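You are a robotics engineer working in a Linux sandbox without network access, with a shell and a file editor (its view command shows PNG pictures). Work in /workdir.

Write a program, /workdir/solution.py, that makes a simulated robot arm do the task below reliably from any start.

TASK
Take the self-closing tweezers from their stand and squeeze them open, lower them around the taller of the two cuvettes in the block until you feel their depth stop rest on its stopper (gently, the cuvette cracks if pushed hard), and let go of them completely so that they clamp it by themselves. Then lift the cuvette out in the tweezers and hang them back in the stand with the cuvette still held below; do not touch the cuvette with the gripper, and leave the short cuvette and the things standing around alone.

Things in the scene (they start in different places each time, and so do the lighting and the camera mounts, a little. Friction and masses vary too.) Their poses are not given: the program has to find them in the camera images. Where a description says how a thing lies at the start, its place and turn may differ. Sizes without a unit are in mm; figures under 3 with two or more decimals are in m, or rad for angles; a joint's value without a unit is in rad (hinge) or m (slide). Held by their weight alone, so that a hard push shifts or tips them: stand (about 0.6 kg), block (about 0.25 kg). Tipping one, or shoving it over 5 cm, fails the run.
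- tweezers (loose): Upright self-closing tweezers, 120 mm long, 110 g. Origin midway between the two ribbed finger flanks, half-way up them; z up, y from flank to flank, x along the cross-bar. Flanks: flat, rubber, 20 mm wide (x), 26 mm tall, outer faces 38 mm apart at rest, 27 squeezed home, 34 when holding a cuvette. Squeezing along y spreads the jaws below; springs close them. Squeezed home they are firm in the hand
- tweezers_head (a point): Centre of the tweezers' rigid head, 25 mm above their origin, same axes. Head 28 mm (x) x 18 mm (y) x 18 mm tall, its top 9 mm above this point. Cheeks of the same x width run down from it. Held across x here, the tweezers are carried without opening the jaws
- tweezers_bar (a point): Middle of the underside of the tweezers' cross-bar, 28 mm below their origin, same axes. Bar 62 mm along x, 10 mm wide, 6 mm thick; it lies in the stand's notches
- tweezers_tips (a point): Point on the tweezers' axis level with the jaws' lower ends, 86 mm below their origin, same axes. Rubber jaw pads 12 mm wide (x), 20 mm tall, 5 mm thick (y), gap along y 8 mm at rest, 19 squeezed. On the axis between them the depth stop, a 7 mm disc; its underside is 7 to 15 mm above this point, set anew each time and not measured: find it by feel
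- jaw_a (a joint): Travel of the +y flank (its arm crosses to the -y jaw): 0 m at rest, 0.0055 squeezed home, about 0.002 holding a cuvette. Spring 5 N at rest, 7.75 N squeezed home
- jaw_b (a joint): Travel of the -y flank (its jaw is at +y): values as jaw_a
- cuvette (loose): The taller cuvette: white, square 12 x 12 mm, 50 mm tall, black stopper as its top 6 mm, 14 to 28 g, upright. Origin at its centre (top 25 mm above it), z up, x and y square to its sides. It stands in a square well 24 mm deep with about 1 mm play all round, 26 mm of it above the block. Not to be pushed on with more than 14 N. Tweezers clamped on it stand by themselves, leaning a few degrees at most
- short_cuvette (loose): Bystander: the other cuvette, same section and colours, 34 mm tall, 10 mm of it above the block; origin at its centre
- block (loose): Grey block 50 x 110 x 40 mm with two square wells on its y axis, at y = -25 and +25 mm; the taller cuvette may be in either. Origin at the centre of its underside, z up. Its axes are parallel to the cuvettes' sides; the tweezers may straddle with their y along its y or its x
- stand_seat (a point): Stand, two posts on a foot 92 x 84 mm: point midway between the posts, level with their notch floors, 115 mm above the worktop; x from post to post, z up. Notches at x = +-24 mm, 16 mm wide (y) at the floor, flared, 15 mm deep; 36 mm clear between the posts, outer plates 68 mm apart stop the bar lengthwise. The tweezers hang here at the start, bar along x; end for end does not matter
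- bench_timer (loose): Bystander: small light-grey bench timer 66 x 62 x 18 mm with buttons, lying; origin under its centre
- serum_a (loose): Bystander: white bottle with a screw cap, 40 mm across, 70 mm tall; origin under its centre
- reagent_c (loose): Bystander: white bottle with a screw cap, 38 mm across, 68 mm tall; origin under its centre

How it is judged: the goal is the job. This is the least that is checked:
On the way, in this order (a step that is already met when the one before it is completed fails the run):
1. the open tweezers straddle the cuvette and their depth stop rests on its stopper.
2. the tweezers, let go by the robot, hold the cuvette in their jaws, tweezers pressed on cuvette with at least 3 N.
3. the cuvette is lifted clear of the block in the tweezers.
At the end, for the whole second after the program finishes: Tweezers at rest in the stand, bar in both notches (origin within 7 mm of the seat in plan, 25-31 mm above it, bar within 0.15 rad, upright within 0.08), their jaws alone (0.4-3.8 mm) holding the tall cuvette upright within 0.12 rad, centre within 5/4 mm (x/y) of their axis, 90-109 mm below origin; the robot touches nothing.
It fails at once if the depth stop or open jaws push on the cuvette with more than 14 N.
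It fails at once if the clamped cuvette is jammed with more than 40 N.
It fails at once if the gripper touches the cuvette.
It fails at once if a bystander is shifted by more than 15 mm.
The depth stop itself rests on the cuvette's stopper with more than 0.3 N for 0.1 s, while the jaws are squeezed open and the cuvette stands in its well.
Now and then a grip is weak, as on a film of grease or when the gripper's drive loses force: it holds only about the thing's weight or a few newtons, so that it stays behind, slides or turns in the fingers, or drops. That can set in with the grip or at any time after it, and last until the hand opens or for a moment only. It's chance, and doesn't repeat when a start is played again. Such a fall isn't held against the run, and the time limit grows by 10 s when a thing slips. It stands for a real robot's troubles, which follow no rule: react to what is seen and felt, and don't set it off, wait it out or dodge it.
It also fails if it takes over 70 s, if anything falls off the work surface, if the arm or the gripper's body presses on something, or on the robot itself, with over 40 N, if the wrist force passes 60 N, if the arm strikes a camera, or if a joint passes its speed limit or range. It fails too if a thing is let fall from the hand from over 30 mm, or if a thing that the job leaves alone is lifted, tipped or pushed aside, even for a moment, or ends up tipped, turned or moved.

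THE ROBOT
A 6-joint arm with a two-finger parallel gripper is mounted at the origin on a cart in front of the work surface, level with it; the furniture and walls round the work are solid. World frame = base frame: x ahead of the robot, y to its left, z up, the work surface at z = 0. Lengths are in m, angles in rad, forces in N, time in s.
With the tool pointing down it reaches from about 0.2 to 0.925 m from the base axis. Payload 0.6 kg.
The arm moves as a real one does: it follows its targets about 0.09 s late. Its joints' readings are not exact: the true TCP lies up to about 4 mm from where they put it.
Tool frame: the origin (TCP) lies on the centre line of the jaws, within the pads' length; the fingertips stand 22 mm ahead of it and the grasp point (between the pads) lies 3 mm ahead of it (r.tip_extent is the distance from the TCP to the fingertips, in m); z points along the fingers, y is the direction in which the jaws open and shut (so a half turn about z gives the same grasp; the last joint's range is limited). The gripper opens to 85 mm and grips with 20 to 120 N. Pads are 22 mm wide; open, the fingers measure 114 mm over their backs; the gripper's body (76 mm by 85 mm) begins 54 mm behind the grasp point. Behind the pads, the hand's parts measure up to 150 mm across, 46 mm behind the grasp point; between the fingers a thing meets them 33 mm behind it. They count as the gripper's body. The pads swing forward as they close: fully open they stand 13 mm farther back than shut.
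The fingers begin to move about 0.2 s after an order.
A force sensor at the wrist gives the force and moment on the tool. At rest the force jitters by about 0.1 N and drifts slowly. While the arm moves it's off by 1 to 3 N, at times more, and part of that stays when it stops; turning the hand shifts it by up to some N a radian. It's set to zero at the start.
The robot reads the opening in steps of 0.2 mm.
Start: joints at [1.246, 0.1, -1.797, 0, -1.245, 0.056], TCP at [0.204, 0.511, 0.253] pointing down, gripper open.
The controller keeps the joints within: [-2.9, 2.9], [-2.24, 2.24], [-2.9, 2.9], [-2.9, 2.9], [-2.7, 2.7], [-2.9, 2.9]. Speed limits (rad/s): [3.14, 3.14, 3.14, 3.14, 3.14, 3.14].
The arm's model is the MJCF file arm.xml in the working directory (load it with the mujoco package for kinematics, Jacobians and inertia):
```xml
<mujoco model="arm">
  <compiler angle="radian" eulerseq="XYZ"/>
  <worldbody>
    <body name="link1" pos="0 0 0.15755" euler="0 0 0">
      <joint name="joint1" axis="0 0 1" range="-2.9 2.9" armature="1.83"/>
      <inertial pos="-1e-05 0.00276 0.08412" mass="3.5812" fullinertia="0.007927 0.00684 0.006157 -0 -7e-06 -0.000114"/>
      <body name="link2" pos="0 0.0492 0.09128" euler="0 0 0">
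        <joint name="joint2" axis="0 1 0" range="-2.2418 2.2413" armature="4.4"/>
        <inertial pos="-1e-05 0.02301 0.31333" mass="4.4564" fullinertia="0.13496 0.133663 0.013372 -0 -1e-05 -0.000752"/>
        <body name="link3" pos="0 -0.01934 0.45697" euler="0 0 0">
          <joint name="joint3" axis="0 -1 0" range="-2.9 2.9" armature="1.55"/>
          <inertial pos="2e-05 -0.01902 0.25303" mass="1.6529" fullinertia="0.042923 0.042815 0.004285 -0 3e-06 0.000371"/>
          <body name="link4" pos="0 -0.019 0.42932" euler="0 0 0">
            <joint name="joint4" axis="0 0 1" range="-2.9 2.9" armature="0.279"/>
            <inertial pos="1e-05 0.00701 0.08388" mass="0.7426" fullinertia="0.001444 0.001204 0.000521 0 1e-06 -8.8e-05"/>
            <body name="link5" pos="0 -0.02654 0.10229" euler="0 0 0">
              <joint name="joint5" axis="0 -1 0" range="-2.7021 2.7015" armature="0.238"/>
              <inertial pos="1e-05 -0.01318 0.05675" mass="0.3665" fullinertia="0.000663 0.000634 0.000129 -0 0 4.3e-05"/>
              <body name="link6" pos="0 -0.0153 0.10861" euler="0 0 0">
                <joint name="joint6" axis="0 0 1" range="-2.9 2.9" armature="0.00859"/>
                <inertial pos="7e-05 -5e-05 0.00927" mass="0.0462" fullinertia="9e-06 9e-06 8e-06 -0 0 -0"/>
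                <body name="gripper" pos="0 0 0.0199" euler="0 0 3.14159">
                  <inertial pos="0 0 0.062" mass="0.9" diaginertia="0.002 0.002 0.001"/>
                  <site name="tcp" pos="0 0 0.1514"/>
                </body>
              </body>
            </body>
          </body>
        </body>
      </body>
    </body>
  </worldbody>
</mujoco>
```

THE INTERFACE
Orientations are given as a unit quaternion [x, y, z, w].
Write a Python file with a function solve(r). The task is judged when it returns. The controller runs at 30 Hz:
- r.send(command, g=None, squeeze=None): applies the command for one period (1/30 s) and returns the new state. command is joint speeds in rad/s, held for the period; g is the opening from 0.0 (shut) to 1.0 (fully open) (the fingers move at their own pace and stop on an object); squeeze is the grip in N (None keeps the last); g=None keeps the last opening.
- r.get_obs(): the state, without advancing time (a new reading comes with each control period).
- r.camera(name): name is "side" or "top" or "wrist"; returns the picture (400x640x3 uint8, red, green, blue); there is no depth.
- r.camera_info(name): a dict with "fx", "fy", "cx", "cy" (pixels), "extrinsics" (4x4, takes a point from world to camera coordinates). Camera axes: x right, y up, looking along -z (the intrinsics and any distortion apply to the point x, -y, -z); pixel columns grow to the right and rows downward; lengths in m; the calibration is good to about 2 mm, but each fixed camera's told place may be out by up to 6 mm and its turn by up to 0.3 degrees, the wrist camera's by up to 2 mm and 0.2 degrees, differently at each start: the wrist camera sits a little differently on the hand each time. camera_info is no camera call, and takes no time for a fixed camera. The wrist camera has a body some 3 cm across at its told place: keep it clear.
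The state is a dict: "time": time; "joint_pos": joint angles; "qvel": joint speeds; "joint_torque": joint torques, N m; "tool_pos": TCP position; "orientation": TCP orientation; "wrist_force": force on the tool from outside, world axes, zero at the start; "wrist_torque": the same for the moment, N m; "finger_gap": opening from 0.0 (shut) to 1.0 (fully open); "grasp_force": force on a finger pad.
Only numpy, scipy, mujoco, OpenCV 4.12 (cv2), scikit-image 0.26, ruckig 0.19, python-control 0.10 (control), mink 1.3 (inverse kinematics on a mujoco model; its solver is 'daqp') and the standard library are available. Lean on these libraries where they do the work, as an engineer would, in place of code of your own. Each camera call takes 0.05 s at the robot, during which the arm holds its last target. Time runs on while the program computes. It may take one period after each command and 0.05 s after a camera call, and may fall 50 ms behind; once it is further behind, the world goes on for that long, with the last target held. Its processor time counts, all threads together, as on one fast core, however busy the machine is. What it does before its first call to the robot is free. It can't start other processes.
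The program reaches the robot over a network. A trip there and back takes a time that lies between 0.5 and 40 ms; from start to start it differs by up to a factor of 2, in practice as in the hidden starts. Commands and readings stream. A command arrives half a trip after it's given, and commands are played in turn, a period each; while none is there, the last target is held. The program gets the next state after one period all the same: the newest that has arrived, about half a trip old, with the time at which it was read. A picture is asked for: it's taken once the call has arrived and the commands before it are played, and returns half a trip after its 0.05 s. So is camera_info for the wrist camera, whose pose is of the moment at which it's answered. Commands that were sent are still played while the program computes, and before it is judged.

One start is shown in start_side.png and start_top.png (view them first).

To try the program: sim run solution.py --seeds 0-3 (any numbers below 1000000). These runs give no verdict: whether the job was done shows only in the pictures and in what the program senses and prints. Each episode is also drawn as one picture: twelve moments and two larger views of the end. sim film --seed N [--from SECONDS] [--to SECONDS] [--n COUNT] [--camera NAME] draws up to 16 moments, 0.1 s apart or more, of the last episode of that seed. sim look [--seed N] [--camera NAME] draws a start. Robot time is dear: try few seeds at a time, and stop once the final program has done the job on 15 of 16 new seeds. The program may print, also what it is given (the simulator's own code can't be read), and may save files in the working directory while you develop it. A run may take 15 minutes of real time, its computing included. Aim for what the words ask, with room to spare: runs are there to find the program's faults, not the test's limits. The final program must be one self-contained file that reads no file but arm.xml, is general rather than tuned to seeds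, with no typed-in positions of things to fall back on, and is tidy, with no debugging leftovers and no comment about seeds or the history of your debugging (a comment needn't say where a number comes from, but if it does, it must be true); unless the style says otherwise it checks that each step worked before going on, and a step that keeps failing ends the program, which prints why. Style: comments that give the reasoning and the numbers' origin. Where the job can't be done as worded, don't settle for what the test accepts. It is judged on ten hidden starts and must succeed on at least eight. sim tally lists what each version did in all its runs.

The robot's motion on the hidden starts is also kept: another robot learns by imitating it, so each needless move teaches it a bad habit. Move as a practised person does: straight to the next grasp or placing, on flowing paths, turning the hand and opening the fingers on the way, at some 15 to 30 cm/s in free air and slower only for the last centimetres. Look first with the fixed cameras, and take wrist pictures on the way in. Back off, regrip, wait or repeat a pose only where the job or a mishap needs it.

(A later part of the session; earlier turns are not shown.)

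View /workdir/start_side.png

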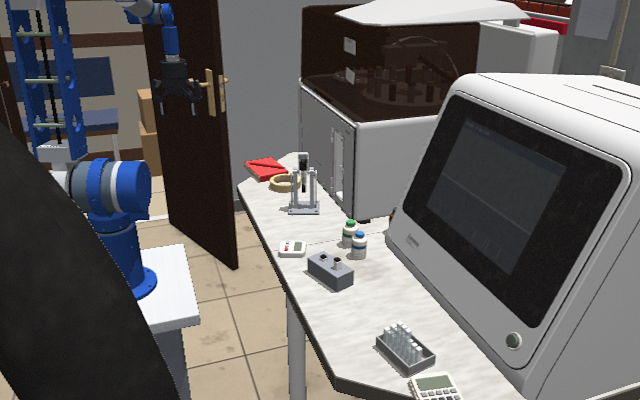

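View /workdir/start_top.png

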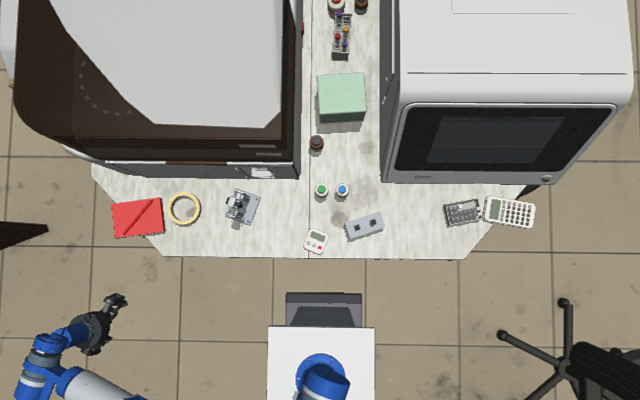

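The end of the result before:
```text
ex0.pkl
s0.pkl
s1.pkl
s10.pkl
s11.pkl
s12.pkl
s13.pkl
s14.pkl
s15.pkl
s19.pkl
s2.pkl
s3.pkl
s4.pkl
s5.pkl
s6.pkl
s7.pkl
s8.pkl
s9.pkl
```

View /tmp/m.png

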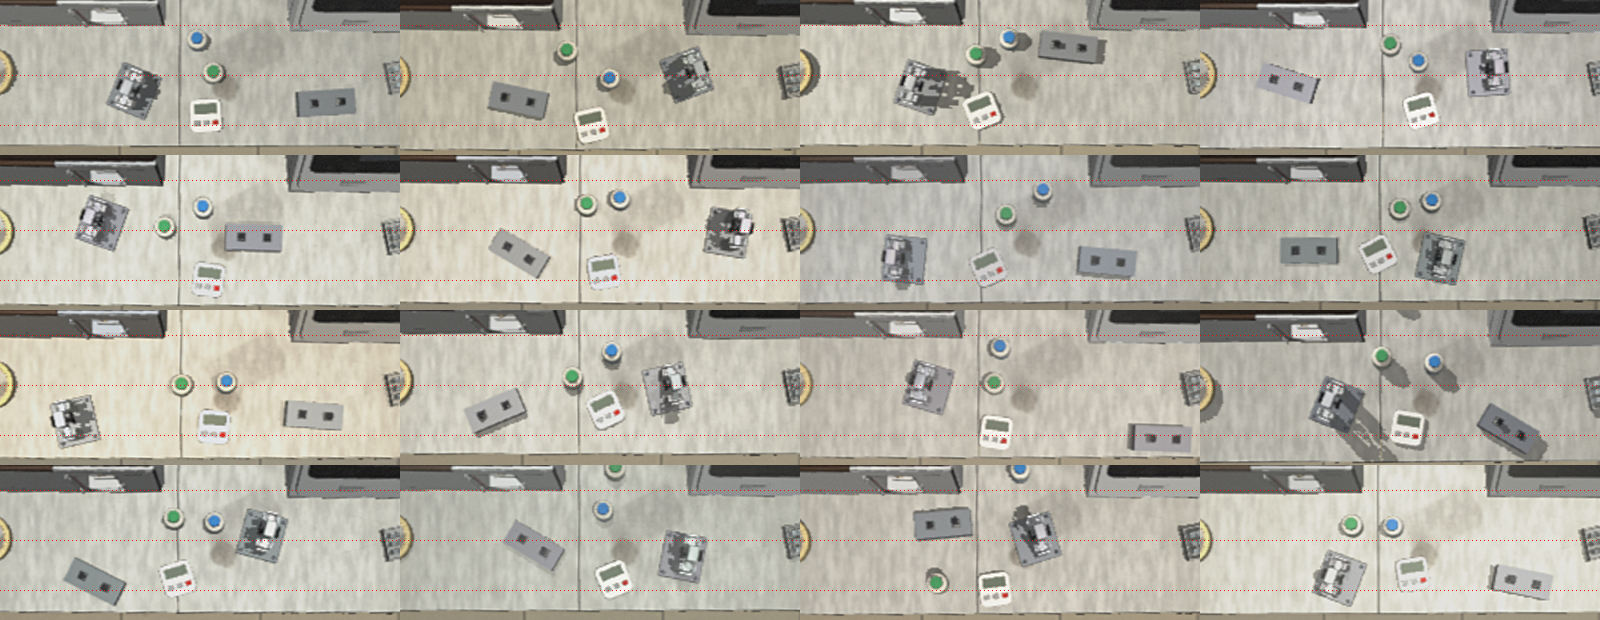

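```bash
cd /workdir; python -c "
import cv2,numpy as np,pickle
from scipy.spatial.transform import Rotation as R
np.set_printoptions(precision=4,suppress=True,linewidth=150)
out=[]
for s in range(16):
    d=pickle.load(open(f'data/s{s}.pkl','rb'));i=d['wrist_i'];o=d['obs']
    T=np.eye(4);T[:3,:3]=R.from_quat(o['orientation']).as_matrix();T[:3,3]=o['tool_pos']
    C=np.linalg.inv(T)@np.linalg.inv(i['extrinsics']);print(s,C[:3,3],R.from_matrix(C[:3,:3]).as_rotvec(),i['fx'],i['cx'],o['finger_gap'])
    im=d['wrist'][:,:,::-1]
    if s<6: out.append(cv2.resize((255*(np.hstack([im[270:,180:290],im[270:,480:610]])/255.)**.6).astype('u1'),None,fx=4,fy=4,interpolation=cv2.INTER_NEAREST))
cv2.imwrite('/tmp/m.png',np.vstack([np.hstack(out[i:i+2]) for i in range(0,6,2)]))
log,pics=pickle.load(open('data/ex0.pkl','rb'))
for k in range(0,75,5): print(log[k][2]['time'],log[k][0][:3]-log[k][2]['tool_pos'],log[k][2]['wrist_force'],log[k][2]['wrist_torque'])
print([round(l[2]['finger_gap']*85,1) for l in log[-32:]])
"
```

View /tmp/m.png

```text
0 [ 0.0818 -0.0206 -0.1198] [2.0456 2.0447 0.3364] 430.6433354752081 315.3634528211733 0.9991686182669789
1 [ 0.0818 -0.0206 -0.1198] [2.0456 2.0449 0.3364] 430.6433354752081 315.3634528211733 0.9991686182669789
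2 [ 0.0818 -0.0206 -0.1197] [2.0455 2.0448 0.3364] 430.6433354752081 315.3634528211733 0.9991686182669789
3 [ 0.0818 -0.0206 -0.1198] [2.0456 2.0449 0.3364] 430.6433354752081 315.3634528211733 0.9991686182669789
4 [ 0.0818 -0.0206 -0.1198] [2.0456 2.0448 0.3363] 430.6433354752081 315.3634528211733 0.9991686182669789
5 [ 0.0818 -0.0206 -0.1197] [2.0455 2.0448 0.3364] 430.6433354752081 315.3634528211733 0.9991686182669789
6 [ 0.0818 -0.0206 -0.1198] [2.0456 2.0448 0.3364] 430.6433354752081 315.3634528211733 0.9991686182669789
7 [ 0.0818 -0.0207 -0.1198] [2.0456 2.0448 0.3364] 430.6433354752081 315.3634528211733 0.9991686182669789
8 [ 0.0818 -0.0206 -0.1198] [2.0456 2.0448 0.3364] 430.6433354752081 315.3634528211733 0.9991686182669789
9 [ 0.0818 -0.0206 -0.1198] [2.0456 2.0449 0.3364] 430.6433354752081 315.3634528211733 0.9991686182669789
10 [ 0.0818 -0.0206 -0.1198] [2.0456 2.0449 0.3363] 430.6433354752081 315.3634528211733 0.9991686182669789
11 [ 0.0818 -0.0206 -0.1197] [2.0455 2.0448 0.3364] 430.6433354752081 315.3634528211733 0.9991686182669789
12 [ 0.0818 -0.0206 -0.1198] [2.0456 2.0448 0.3364] 430.6433354752081 315.3634528211733 0.9991686182669789
13 [ 0.0818 -0.0206 -0.1198] [2.0456 2.0449 0.3364] 430.6433354752081 315.3634528211733 0.9991686182669789
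14 [ 0.0818 -0.0206 -0.1198] [2.0456 2.0449 0.3363] 430.6433354752081 315.3634528211733 0.9991686182669789
15 [ 0.0818 -0.0206 -0.1198] [2.0456 2.0448 0.3364] 430.6433354752081 315.3634528211733 0.9991686182669789
0.0833 [ 0. -0.  0.] [-0.0468 -0.1163  0.048 ] [ 0.001   0.0075 -0.0133]
0.25 [ 0.0021 -0.0032 -0.0004] [-0.1658  0.4533 -0.1432] [0.018  0.0089 0.0091]
0.4167 [ 0.007  -0.0097  0.0003] [-1.3939  0.5762 -0.1161] [ 0.0332  0.0251 -0.0058]
0.5833 [ 0.0123 -0.017   0.0009] [-2.5719  0.7902 -1.1095] [0.028  0.018  0.0122]
0.75 [ 0.0168 -0.0233  0.0011] [-2.4459 -1.3398  1.1658] [-0.0012  0.0243  0.0027]
0.9167 [ 0.0193 -0.0266  0.001 ] [ 0.3146 -1.4481 -2.1156] [-0.0674  0.0412 -0.0175]
1.0833 [ 0.0193 -0.0264  0.0008] [1.0514 1.0074 1.2524] [-0.0793  0.0664 -0.0201]
1.25 [ 0.0168 -0.0227  0.0006] [ 1.1752 -1.624   0.6578] [-0.1012  0.0851 -0.0389]
1.4167 [ 0.0123 -0.0163  0.0002] [ 1.1267 -2.3587 -1.3307] [-0.0718  0.1211 -0.0309]
1.5833 [ 0.0069 -0.0085 -0.0003] [ 1.8369 -1.6739  1.1806] [-0.0396  0.1142 -0.0442]
1.75 [ 0.0024 -0.0018 -0.0001] [ 2.0046 -2.0088  0.1867] [-0.0215  0.1326 -0.0447]
1.9167 [ 0.0003  0.0001 -0.0001] [ 1.9116 -2.3181  0.5638] [ 0.0115  0.1273 -0.0436]
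2.0833 [ 0.0001  0.0001 -0.0001] [ 1.7122 -2.3142  0.4814] [ 0.0127  0.1519 -0.0417]
2.3083 [ 0.0013 -0.0021 -0.0013] [ 1.3496 -1.6412  0.6785] [ 0.0344  0.1721 -0.0502]
2.475 [ 0.0051 -0.0101 -0.0068] [ 0.8217 -1.427   0.9138] [ 0.0299  0.1486 -0.0347]
[84.9, 84.9, 84.9, 84.9, 84.9, 84.9, 81.5, 77.3, 72.8, 68.2, 63.7, 58.7, 53.8, 48.8, 43.7, 38.6, 33.4, 28.1, 25.7, 25.5, 25.5, 25.5, 25.5, 25.5, 25.5, 25.5, 25.5, 25.5, 25.5, 25.5, 25.5, 25.5]
```

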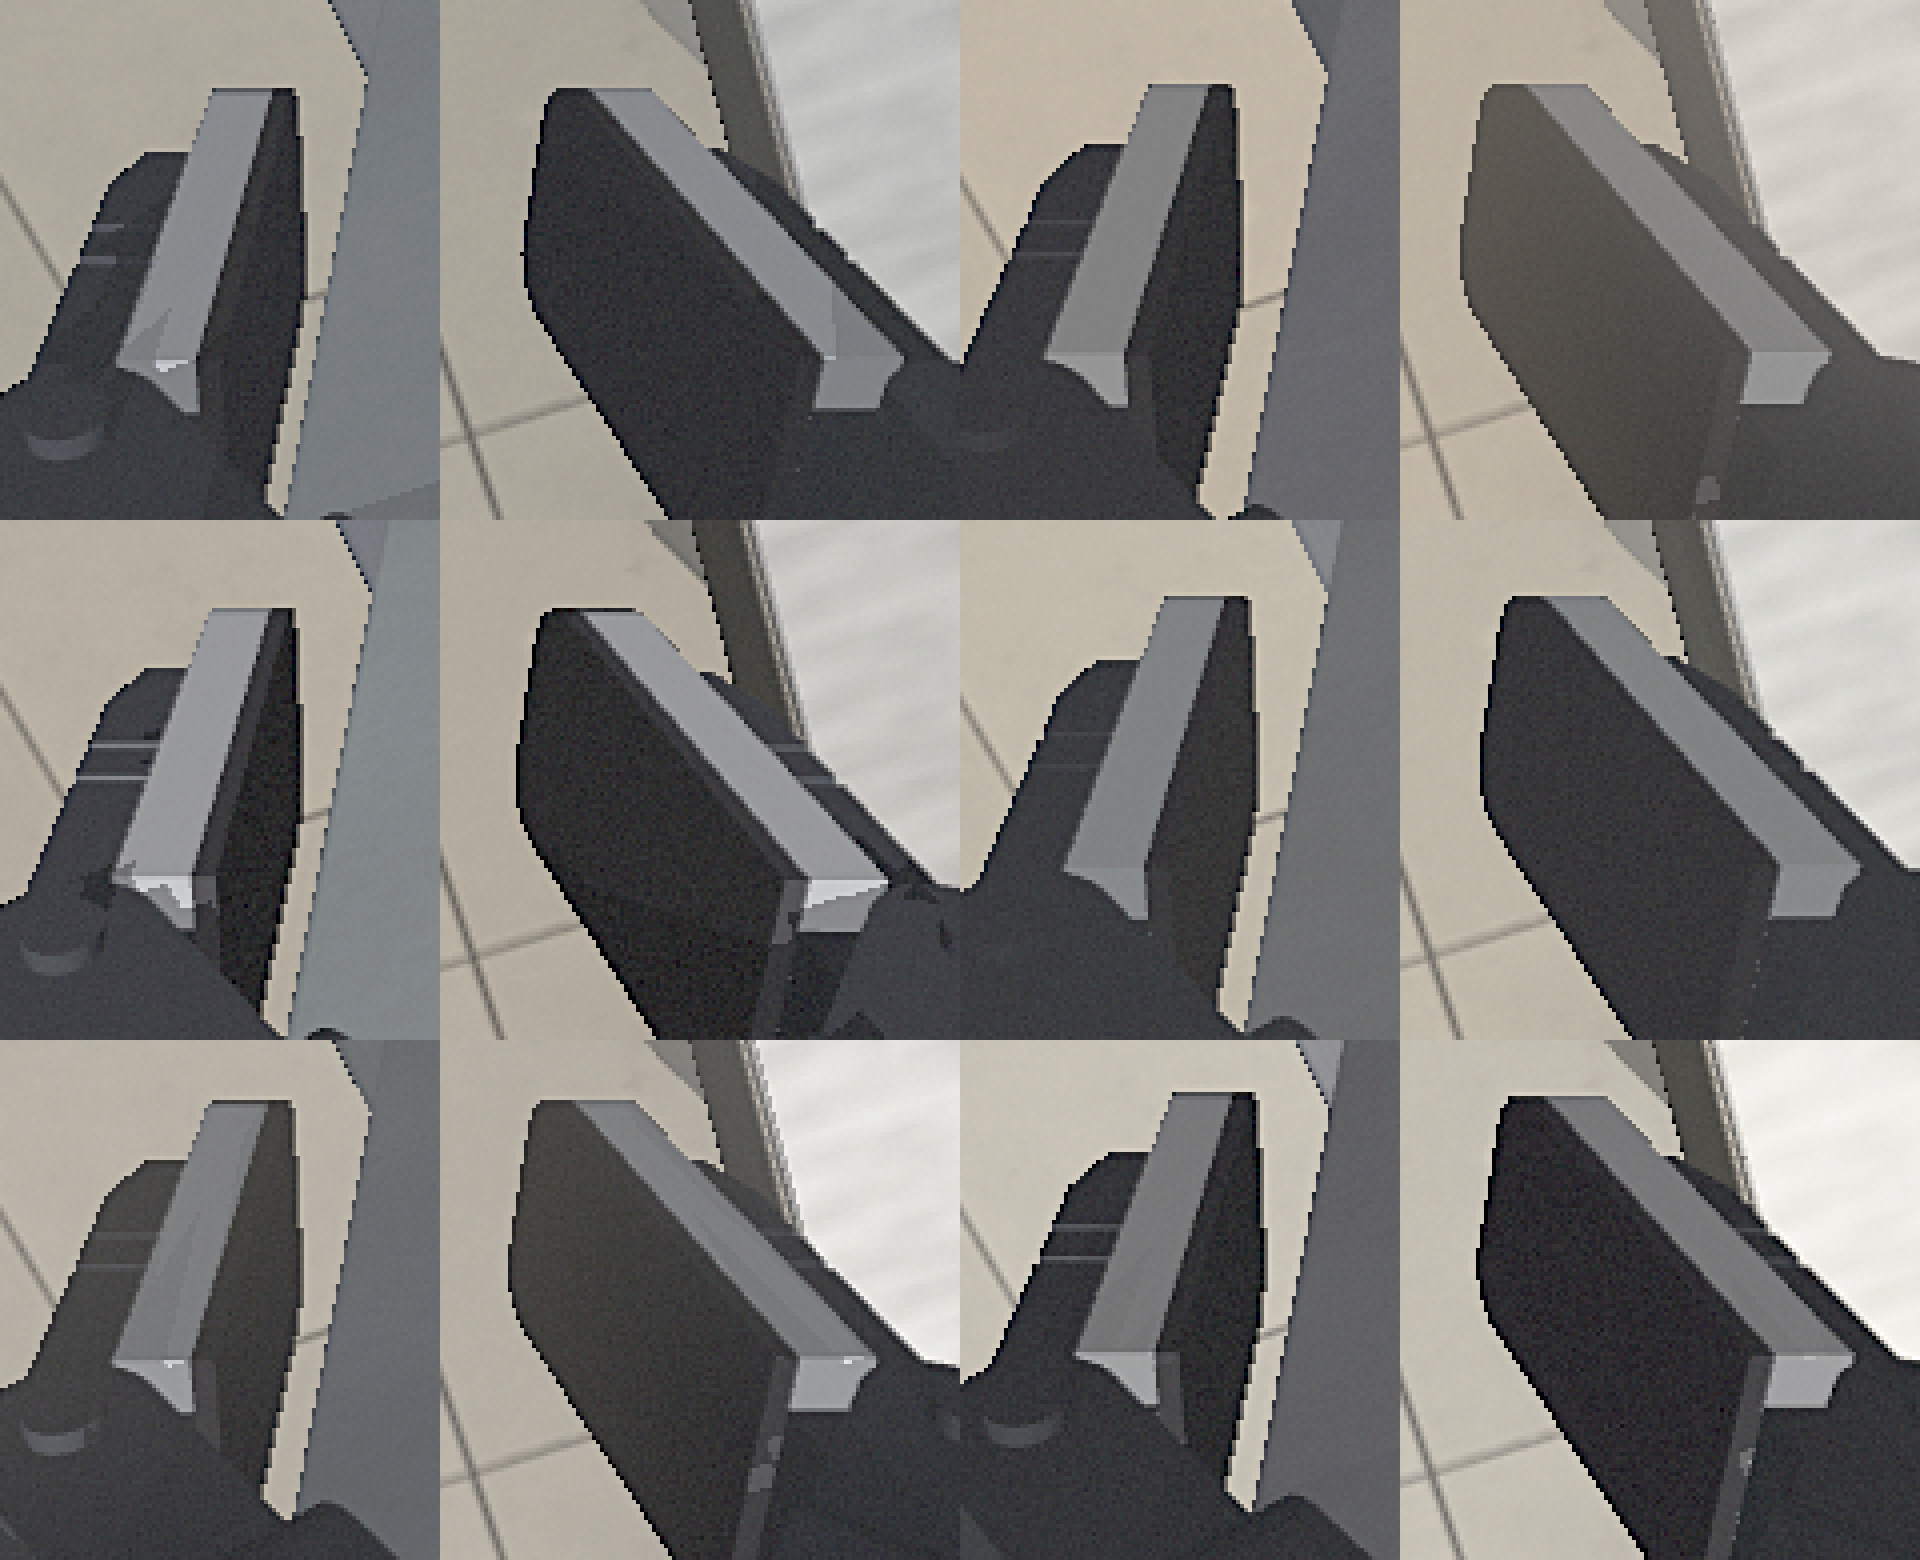

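```bash
mkdir -p /workdir/dev; cd /workdir; cat > dev/vis.py <<'E'
import cv2
import numpy as np
from scipy.ndimage import map_coordinates
from scipy.optimize import least_squares
from scipy.spatial.transform import Rotation

MM = 1e-3


def frame(position, yaw=0.0, pitch=0.0, roll=0.0):
    """4x4 pose: turned by yaw about z, then pitch about its y, then roll about its x."""
    pose = np.eye(4)
    pose[:3, :3] = Rotation.from_euler("ZYX", [yaw, pitch, roll]).as_matrix()
    pose[:3, 3] = position
    return pose


def transform(pose, points):
    return np.asarray(points) @ pose[:3, :3].T + pose[:3, 3]


class View:
    """A picture with its camera's pose. Brightness is kept as a logarithm, so that an
    edge has the same contrast in light and in shadow."""

    def __init__(self, picture, info, pose):
        self.info, self.pose, self.inverse = info, pose, np.linalg.inv(pose)
        self.grey = cv2.cvtColor(picture, cv2.COLOR_RGB2GRAY).astype(np.float32)
        self.log = np.log(cv2.GaussianBlur(self.grey, (0, 0), 0.7) + 40)

    def project(self, points):
        p, k = transform(self.inverse, points), self.info
        return np.stack([k["cx"] - k["fx"] * p[..., 0] / p[..., 2],
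                         k["cy"] + k["fy"] * p[..., 1] / p[..., 2]], axis=-1)

    def sample(self, image, pixels):
        return map_coordinates(image, [pixels[..., 1], pixels[..., 0]], order=1, mode="nearest")


def box(centre, size, radius=0.0, kind="grey"):
    """A part of a model, in mm. kind: "black" is darker than anything behind it, "grey" may
    be either, "cover" only hides other parts."""
    return np.array(centre) * MM, np.array(size) * MM / 2, radius * MM, kind


class Outline:
    """Points on the silhouettes of a set of boxes, as far as a view can see them.
    bodies is a list of (pose, boxes)."""

    def __init__(self, view, bodies, step=1.5 * MM):
        eye = view.pose[:3, 3]
        parts = [(i, pose, part) for i, (pose, boxes) in enumerate(bodies) for part in boxes]
        rows = []
        for index, (body, pose, (centre, half, radius, kind)) in enumerate(parts):
            if kind == "cover":
                continue
            local_eye, core = (eye - pose[:3, 3]) @ pose[:3, :3] - centre, half - radius
            for a, b, c in ((0, 1, 2), (1, 2, 0), (2, 0, 1)):
                for sb, sc in ((1, 1), (1, -1), (-1, 1), (-1, -1)):
                    if (sb * local_eye[b] > core[b]) == (sc * local_eye[c] > core[c]):
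                        continue
                    count = int(np.clip(2 * core[a] / step, 1, 24))
                    p = np.zeros((count, 3))
                    p[:, a] = np.linspace(-core[a], core[a], count + 2)[1:-1]
                    p[:, b], p[:, c] = sb * core[b], sc * core[c]
                    out = np.zeros(3)
                    out[b], out[c] = p[0, c] - local_eye[c], local_eye[b] - p[0, b]
                    out *= np.sign(sb * out[b] + sc * out[c]) / np.linalg.norm(out)
                    along = np.eye(3)[a]
                    rows.append(np.c_[p + centre + radius * out, np.tile(
                        np.r_[pose[:3, :3] @ along, pose[:3, :3] @ out, body, index, kind == "black"],
                        (count, 1))])
        rows = np.vstack(rows)
        self.local, self.body = rows[:, :3], rows[:, 9].astype(int)
        world = self.world([pose for pose, _ in bodies])
        pixels = view.project(world)
        seen = np.all((pixels > 4) & (pixels < np.array(view.grey.shape[::-1]) - 5), axis=1)
        for index, (_, pose, (centre, half, _, _)) in enumerate(parts):
            # Slab test of the rays from the eye to the points.
            start = (eye - pose[:3, 3]) @ pose[:3, :3] - centre
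            rays = (world - eye) @ pose[:3, :3] + 1e-12
            t = np.stack([(-half - start) / rays, (half - start) / rays])
            enter, leave = t.min(axis=0).max(axis=1), t.max(axis=0).min(axis=1)
            seen &= ~((enter < leave) & (enter < 0.997) & (rows[:, 10] != index))
        tangent = view.project(world + MM * rows[:, 3:6]) - pixels
        outward = view.project(world + MM * rows[:, 6:9]) - pixels
        normal = tangent[:, ::-1] * [1, -1]
        normal *= (np.sign(np.sum(normal * outward, axis=1)) / np.linalg.norm(normal, axis=1))[:, None]
        self.local, self.body, self.black = self.local[seen], self.body[seen], rows[seen, 11] > 0
        self.pixels, self.normal = pixels[seen], normal[seen]

    def world(self, poses):
        poses = np.array(poses)[self.body]
        return np.einsum("nij,nj->ni", poses[:, :3, :3], self.local) + poses[:, :3, 3]


def find_edges(view, outline, reach):
    """For each outline point the offset in pixels along its normal to the best edge, and
    that edge's contrast."""
    offsets = np.arange(-reach - 1, reach + 1.25, 0.5)
    centres = outline.pixels[:, None] + offsets[:, None] * outline.normal[:, None]
    tangent = (outline.normal[:, ::-1] * [1, -1])[:, None]
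    profile = sum(view.sample(view.log, centres + s * tangent) for s in (-1.5, 0, 1.5)) / 3
    slope = profile[:, 2:] - profile[:, :-2]
    slope = np.where(outline.black[:, None], slope, np.abs(slope))
    offsets = offsets[2:-2]
    left, middle, right = slope[:, :-2], slope[:, 1:-1], slope[:, 2:]
    merit = np.where((middle >= left) & (middle > right), middle, 0) * np.exp(-(offsets / reach) ** 2)
    rows, best = np.arange(len(slope)), merit.argmax(axis=1)
    left, middle, right = left[rows, best], middle[rows, best], right[rows, best]
    shift = 0.25 * (right - left) / np.maximum(2 * middle - left - right, 1e-6)
    found = merit[rows, best] > 0
    return np.where(found, offsets[best] + shift, 0), np.where(found, middle, 0)
E
cat > dev/ov.py <<'E'
import sys;sys.path.insert(0,'dev')
from vis import *
import pickle
np.set_printoptions(precision=4,suppress=True,linewidth=150)
log,pics=pickle.load(open('data/ex0.pkl','rb'))
views=[View(im,i,np.linalg.inv(i['extrinsics'])) for im,i,o in pics]
def model(p):
    D=dict(zip(names,p))
    S=frame([D['x']*MM,D['y']*MM,D['z']*MM],D['yaw']/100);T=S@frame([D['tx']*MM,D['ty']*MM,.143])
    st=[box((0,0,D['fh']/2),(92,84,D['fh']),1.5)]
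    for s in (1,-1):
        st+=[box((s*24,0,60),(12,D['pw'],110),.5),box((s*(34+D['pt']/2),0,D['ph']/2),(D['pt'],D['plw'],D['ph']),.3)]
    tw=[box((0,0,25),(28,18,18),D['hr']),box((0,0,-25),(62,10,6),1)]
    for s in (1,-1):
        tw+=[box((0,s*(19-D['ft']/2),0),(20,D['ft'],26),D['fr'],'black'),box((s*12.5,0,-3),(3,10,38),0,'cover'),box((0,s*6.5,-76),(12,5,20),1,'black')]
    return [(S,st),(T,tw)]
P=dict(x=470,y=135,z=0,yaw=-35,tx=0,ty=0,fh=8,pw=24,pt=3,ph=132,plw=24,hr=2.5,ft=4,fr=1)
names=list(P);p=np.array(list(P.values()),float)
# pose from black flank centres in picture 2
p[:2]=[468,133]
def draw(p,ks,boxes):
    out=[]
    for k,(x,y) in zip(ks,boxes):
        im=cv2.resize((255*(pics[k][0][y:y+250,x:x+200,::-1]/255.)**.7).astype('u1'),None,fx=3,fy=3,interpolation=cv2.INTER_CUBIC)
        o=Outline(views[k],model(p))
        for q,b in zip(o.pixels,o.black): cv2.circle(im,tuple(np.round((q-[x,y]+.5)*3-.5).astype(int)),1,(0,255,0) if b else (0,0,255),-1)
        out.append(im)
    cv2.imwrite('/tmp/m.png',np.vstack([np.hstack(out[:3]),np.hstack(out[3:])]))
ks=[1,2,3,4,5,6]
for it,reach in enumerate([14,14,10,8,8,6,5,4,3,3,2,2,2]):
    free=list(range(4)) if it<5 else list(range(len(p)))
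    rowsJ=[];res=[]
    for k in ks:
        o=Outline(views[k],model(p));off,c=find_edges(views[k],o,reach);w=np.minimum(c/.1,1)/np.sqrt(1+(off/(reach/3))**2)
        J=[]
        for j in free:
            q=p.copy();q[j]+=.05;o2=Outline(views[k],model(q))
            from scipy.spatial import cKDTree
            dd,ii=cKDTree(o2.pixels).query(o.pixels)
            J.append(np.where(dd<.4,np.sum((o2.pixels[ii]-o.pixels)*o.normal,1)/.05,0))
        rowsJ.append(np.array(J).T*w[:,None]);res.append(off*w)
    J=np.vstack(rowsJ);r=np.concatenate(res);p[free]+=np.linalg.solve(J.T@J+np.eye(len(free)),J.T@r)
print(dict(zip(names,p.round(2).tolist())))
draw(p,ks,[(320,70),(260,130),(270,90),(260,70),(290,150),(290,50)])
E
python dev/ov.py
```

View /tmp/m.png

```text
{'x': 464.86, 'y': 129.22, 'z': 3.69, 'yaw': -37.82, 'tx': 0.07, 'ty': -0.61, 'fh': 5.89, 'pw': 23.62, 'pt': 2.43, 'ph': 128.67, 'plw': 21.99, 'hr': 3.19, 'ft': 4.24, 'fr': 2.23}
```

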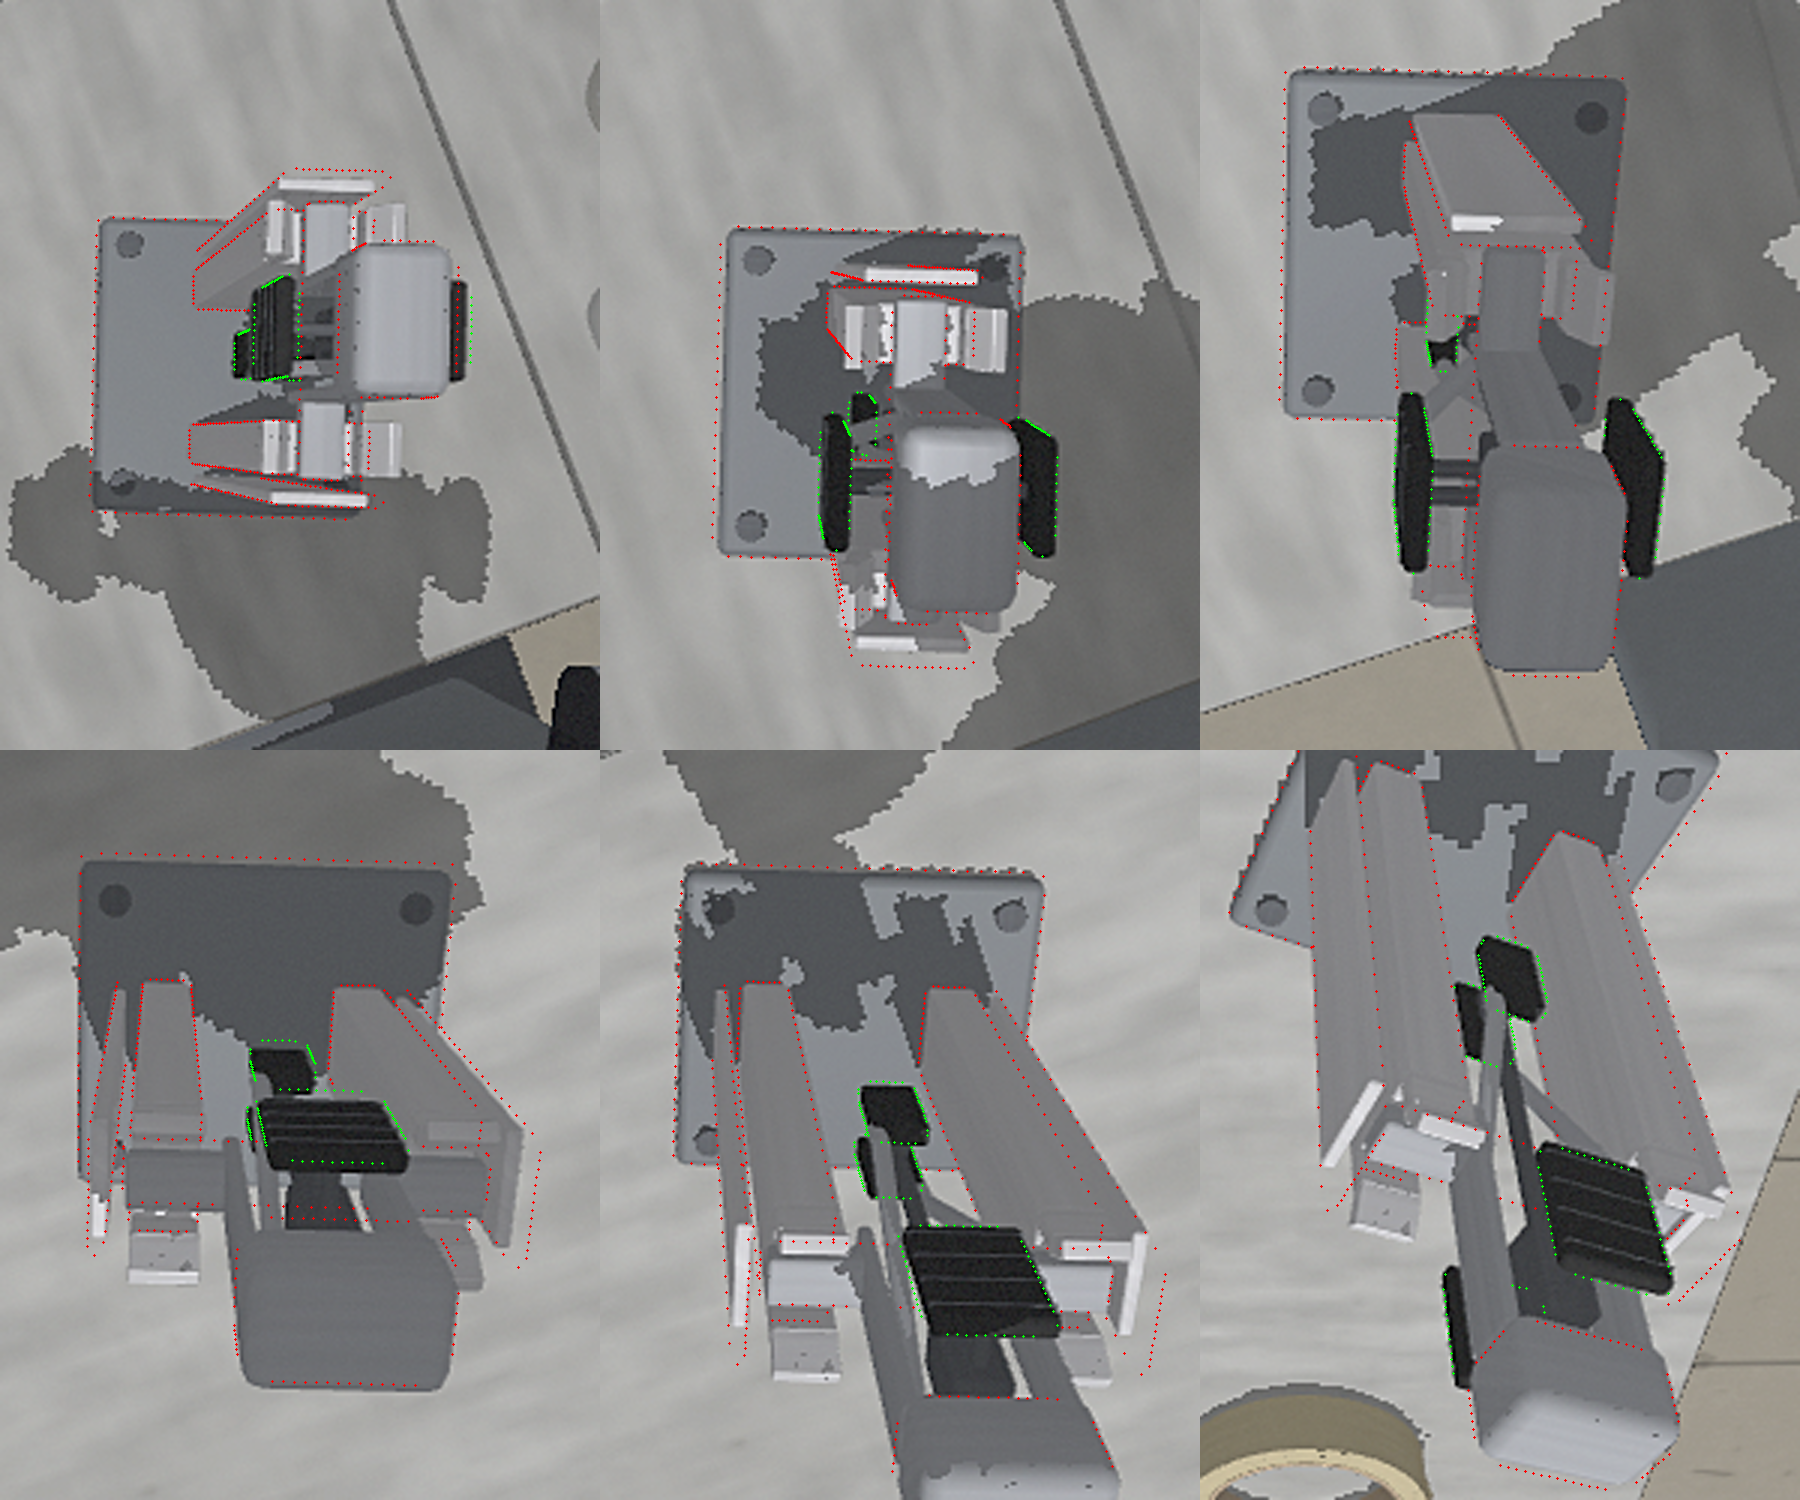

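```bash
cd /workdir; python - <<'E'
s=open('dev/vis.py').read()
a=s.index('def find_edges')
s=s[:a]+'''def find_edges(view, outline, reach):
    """For each outline point the offset in pixels along its normal to the best edge, and
    that edge's contrast (its step over its brightness: the same in light and in shadow)."""
    offsets = np.arange(-reach - 1, reach + 1.25, 0.5)
    centres = outline.pixels[:, None] + offsets[:, None] * outline.normal[:, None]
    tangent = (outline.normal[:, ::-1] * [1, -1])[:, None]
    profile = sum(view.sample(view.grey, centres + s * tangent) for s in (-1.5, 0, 1.5)) / 3
    slope = profile[:, 2:] - profile[:, :-2]
    slope = np.where(outline.black[:, None], slope, np.abs(slope))
    offsets = offsets[2:-2]
    left, middle, right = slope[:, :-2], slope[:, 1:-1], slope[:, 2:]
    contrast = np.where((middle >= left) & (middle > right), middle, 0) / (profile[:, 2:-2] + 20)
    pick = np.arange(len(slope)), (contrast * np.exp(-(offsets / reach) ** 2)).argmax(axis=1)
    shift = 0.25 * (right - left)[pick] / np.maximum((2 * middle - left - right)[pick], 1e-6)
    return np.where(contrast[pick] > 0, offsets[pick[1]] + shift, 0), np.maximum(contrast[pick], 0)
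'''
s=s.replace('''        self.grey = cv2.cvtColor(picture, cv2.COLOR_RGB2GRAY).astype(np.float32)
        self.log = np.log(cv2.GaussianBlur(self.grey, (0, 0), 0.7) + 40)
''','''        grey = cv2.cvtColor(picture, cv2.COLOR_RGB2GRAY).astype(np.float32)
        self.grey = cv2.GaussianBlur(grey, (0, 0), 0.7)
''')
open('dev/vis.py','w').write(s)
E
cat > dev/fing.py <<'E'
import sys;sys.path.insert(0,'dev')
from vis import *
import pickle
from scipy.spatial import cKDTree
np.set_printoptions(precision=2,suppress=True,linewidth=150)
views=[];ims=[]
for s in range(16):
    d=pickle.load(open(f'data/s{s}.pkl','rb'));i=d['wrist_i'];o=d['obs']
    T=np.eye(4);T[:3,:3]=Rotation.from_quat(o['orientation']).as_matrix();T[:3,3]=o['tool_pos']
    views.append(View(d['wrist'],i,np.linalg.inv(T)@np.linalg.inv(i['extrinsics'])));ims.append(d['wrist'])
def model(t,g):
    inner,w,tip,th=g
    return [(frame(np.array(t)*MM),[b for s in (1,-1) for b in (box((0,s*(inner+th/2),tip-15),(w,th,30),0,'black'),box((0,s*(inner+th+3),tip-25),(w+8,5,40),0,'cover'),box((0,s*(inner+th/2),tip-36),(w+2,th+2,12),0,'cover'))])]
g=np.array([42.5,22,9,7.]);t=np.zeros((16,3))
for reach in [8,8,5,5,3,3,2,2,2]:
    Js=[];rs=[]
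    for k,v in enumerate(views):
        o=Outline(v,model(t[k],g),MM);off,c=find_edges(v,o,reach);w=np.minimum(c/.1,1)/np.sqrt(1+(off/(reach/3))**2)
        J=np.zeros((len(off),52))
        for j in range(7):
            q=np.r_[t[k],g];q[j]+=.01;o2=Outline(v,model(q[:3],q[3:]),MM);dd,ii=cKDTree(o2.pixels).query(o.pixels)
            J[:,3*k+j if j<3 else 45+j]=np.where(dd<3,np.sum((o2.pixels[ii]-o.pixels)*o.normal,1)/.01,0).clip(-6,6)
        Js.append(J*w[:,None]);rs.append(off*w)
    Js.append(np.eye(52)[:48]*1.);rs.append(-t.ravel()*1.)
    J=np.vstack(Js);r=np.concatenate(rs);dx=np.linalg.solve(J.T@J+.1*np.eye(52),J.T@r);t+=dx[:48].reshape(16,3);g+=dx[48:]
print(g,t,t.mean(0),t.std(0),r.std())
out=[]
for k in range(4):
    im=cv2.resize(ims[k][270:,180:610,::-1],None,fx=3,fy=3,interpolation=cv2.INTER_CUBIC);o=Outline(views[k],model(t[k],g),MM)
    for q in o.pixels: cv2.circle(im,tuple(np.round((q-[180,270]+.5)*3-.5).astype(int)),1,(0,255,0),-1)
    out.append(im)
cv2.imwrite('/tmp/m.png',np.vstack(out))
E
python dev/fing.py
```

View /tmp/m.png

```text
[41.7  19.46  6.2   8.37] [[-0.63  0.88 -0.31]
 [-0.4  -1.04 -0.13]
 [-1.12  0.5   0.37]
 [ 0.51  0.32 -0.49]
 [ 0.74  0.3   1.78]
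 [ 1.59  0.72  1.16]
 [ 0.4   0.87 -1.09]
 [ 0.41 -0.28 -0.28]
 [-0.16 -0.47 -0.3 ]
 [ 0.37  1.02 -0.23]
 [-0.79 -0.96  1.18]
 [-1.22  0.79  0.65]
 [ 1.03  0.08 -0.81]
 [ 0.26  1.23 -0.68]
 [-0.49  0.71 -0.02]
 [ 0.67 -1.5  -0.79]] [0.07 0.2  0.  ] [0.77 0.79 0.79] 0.2391704167016598
```

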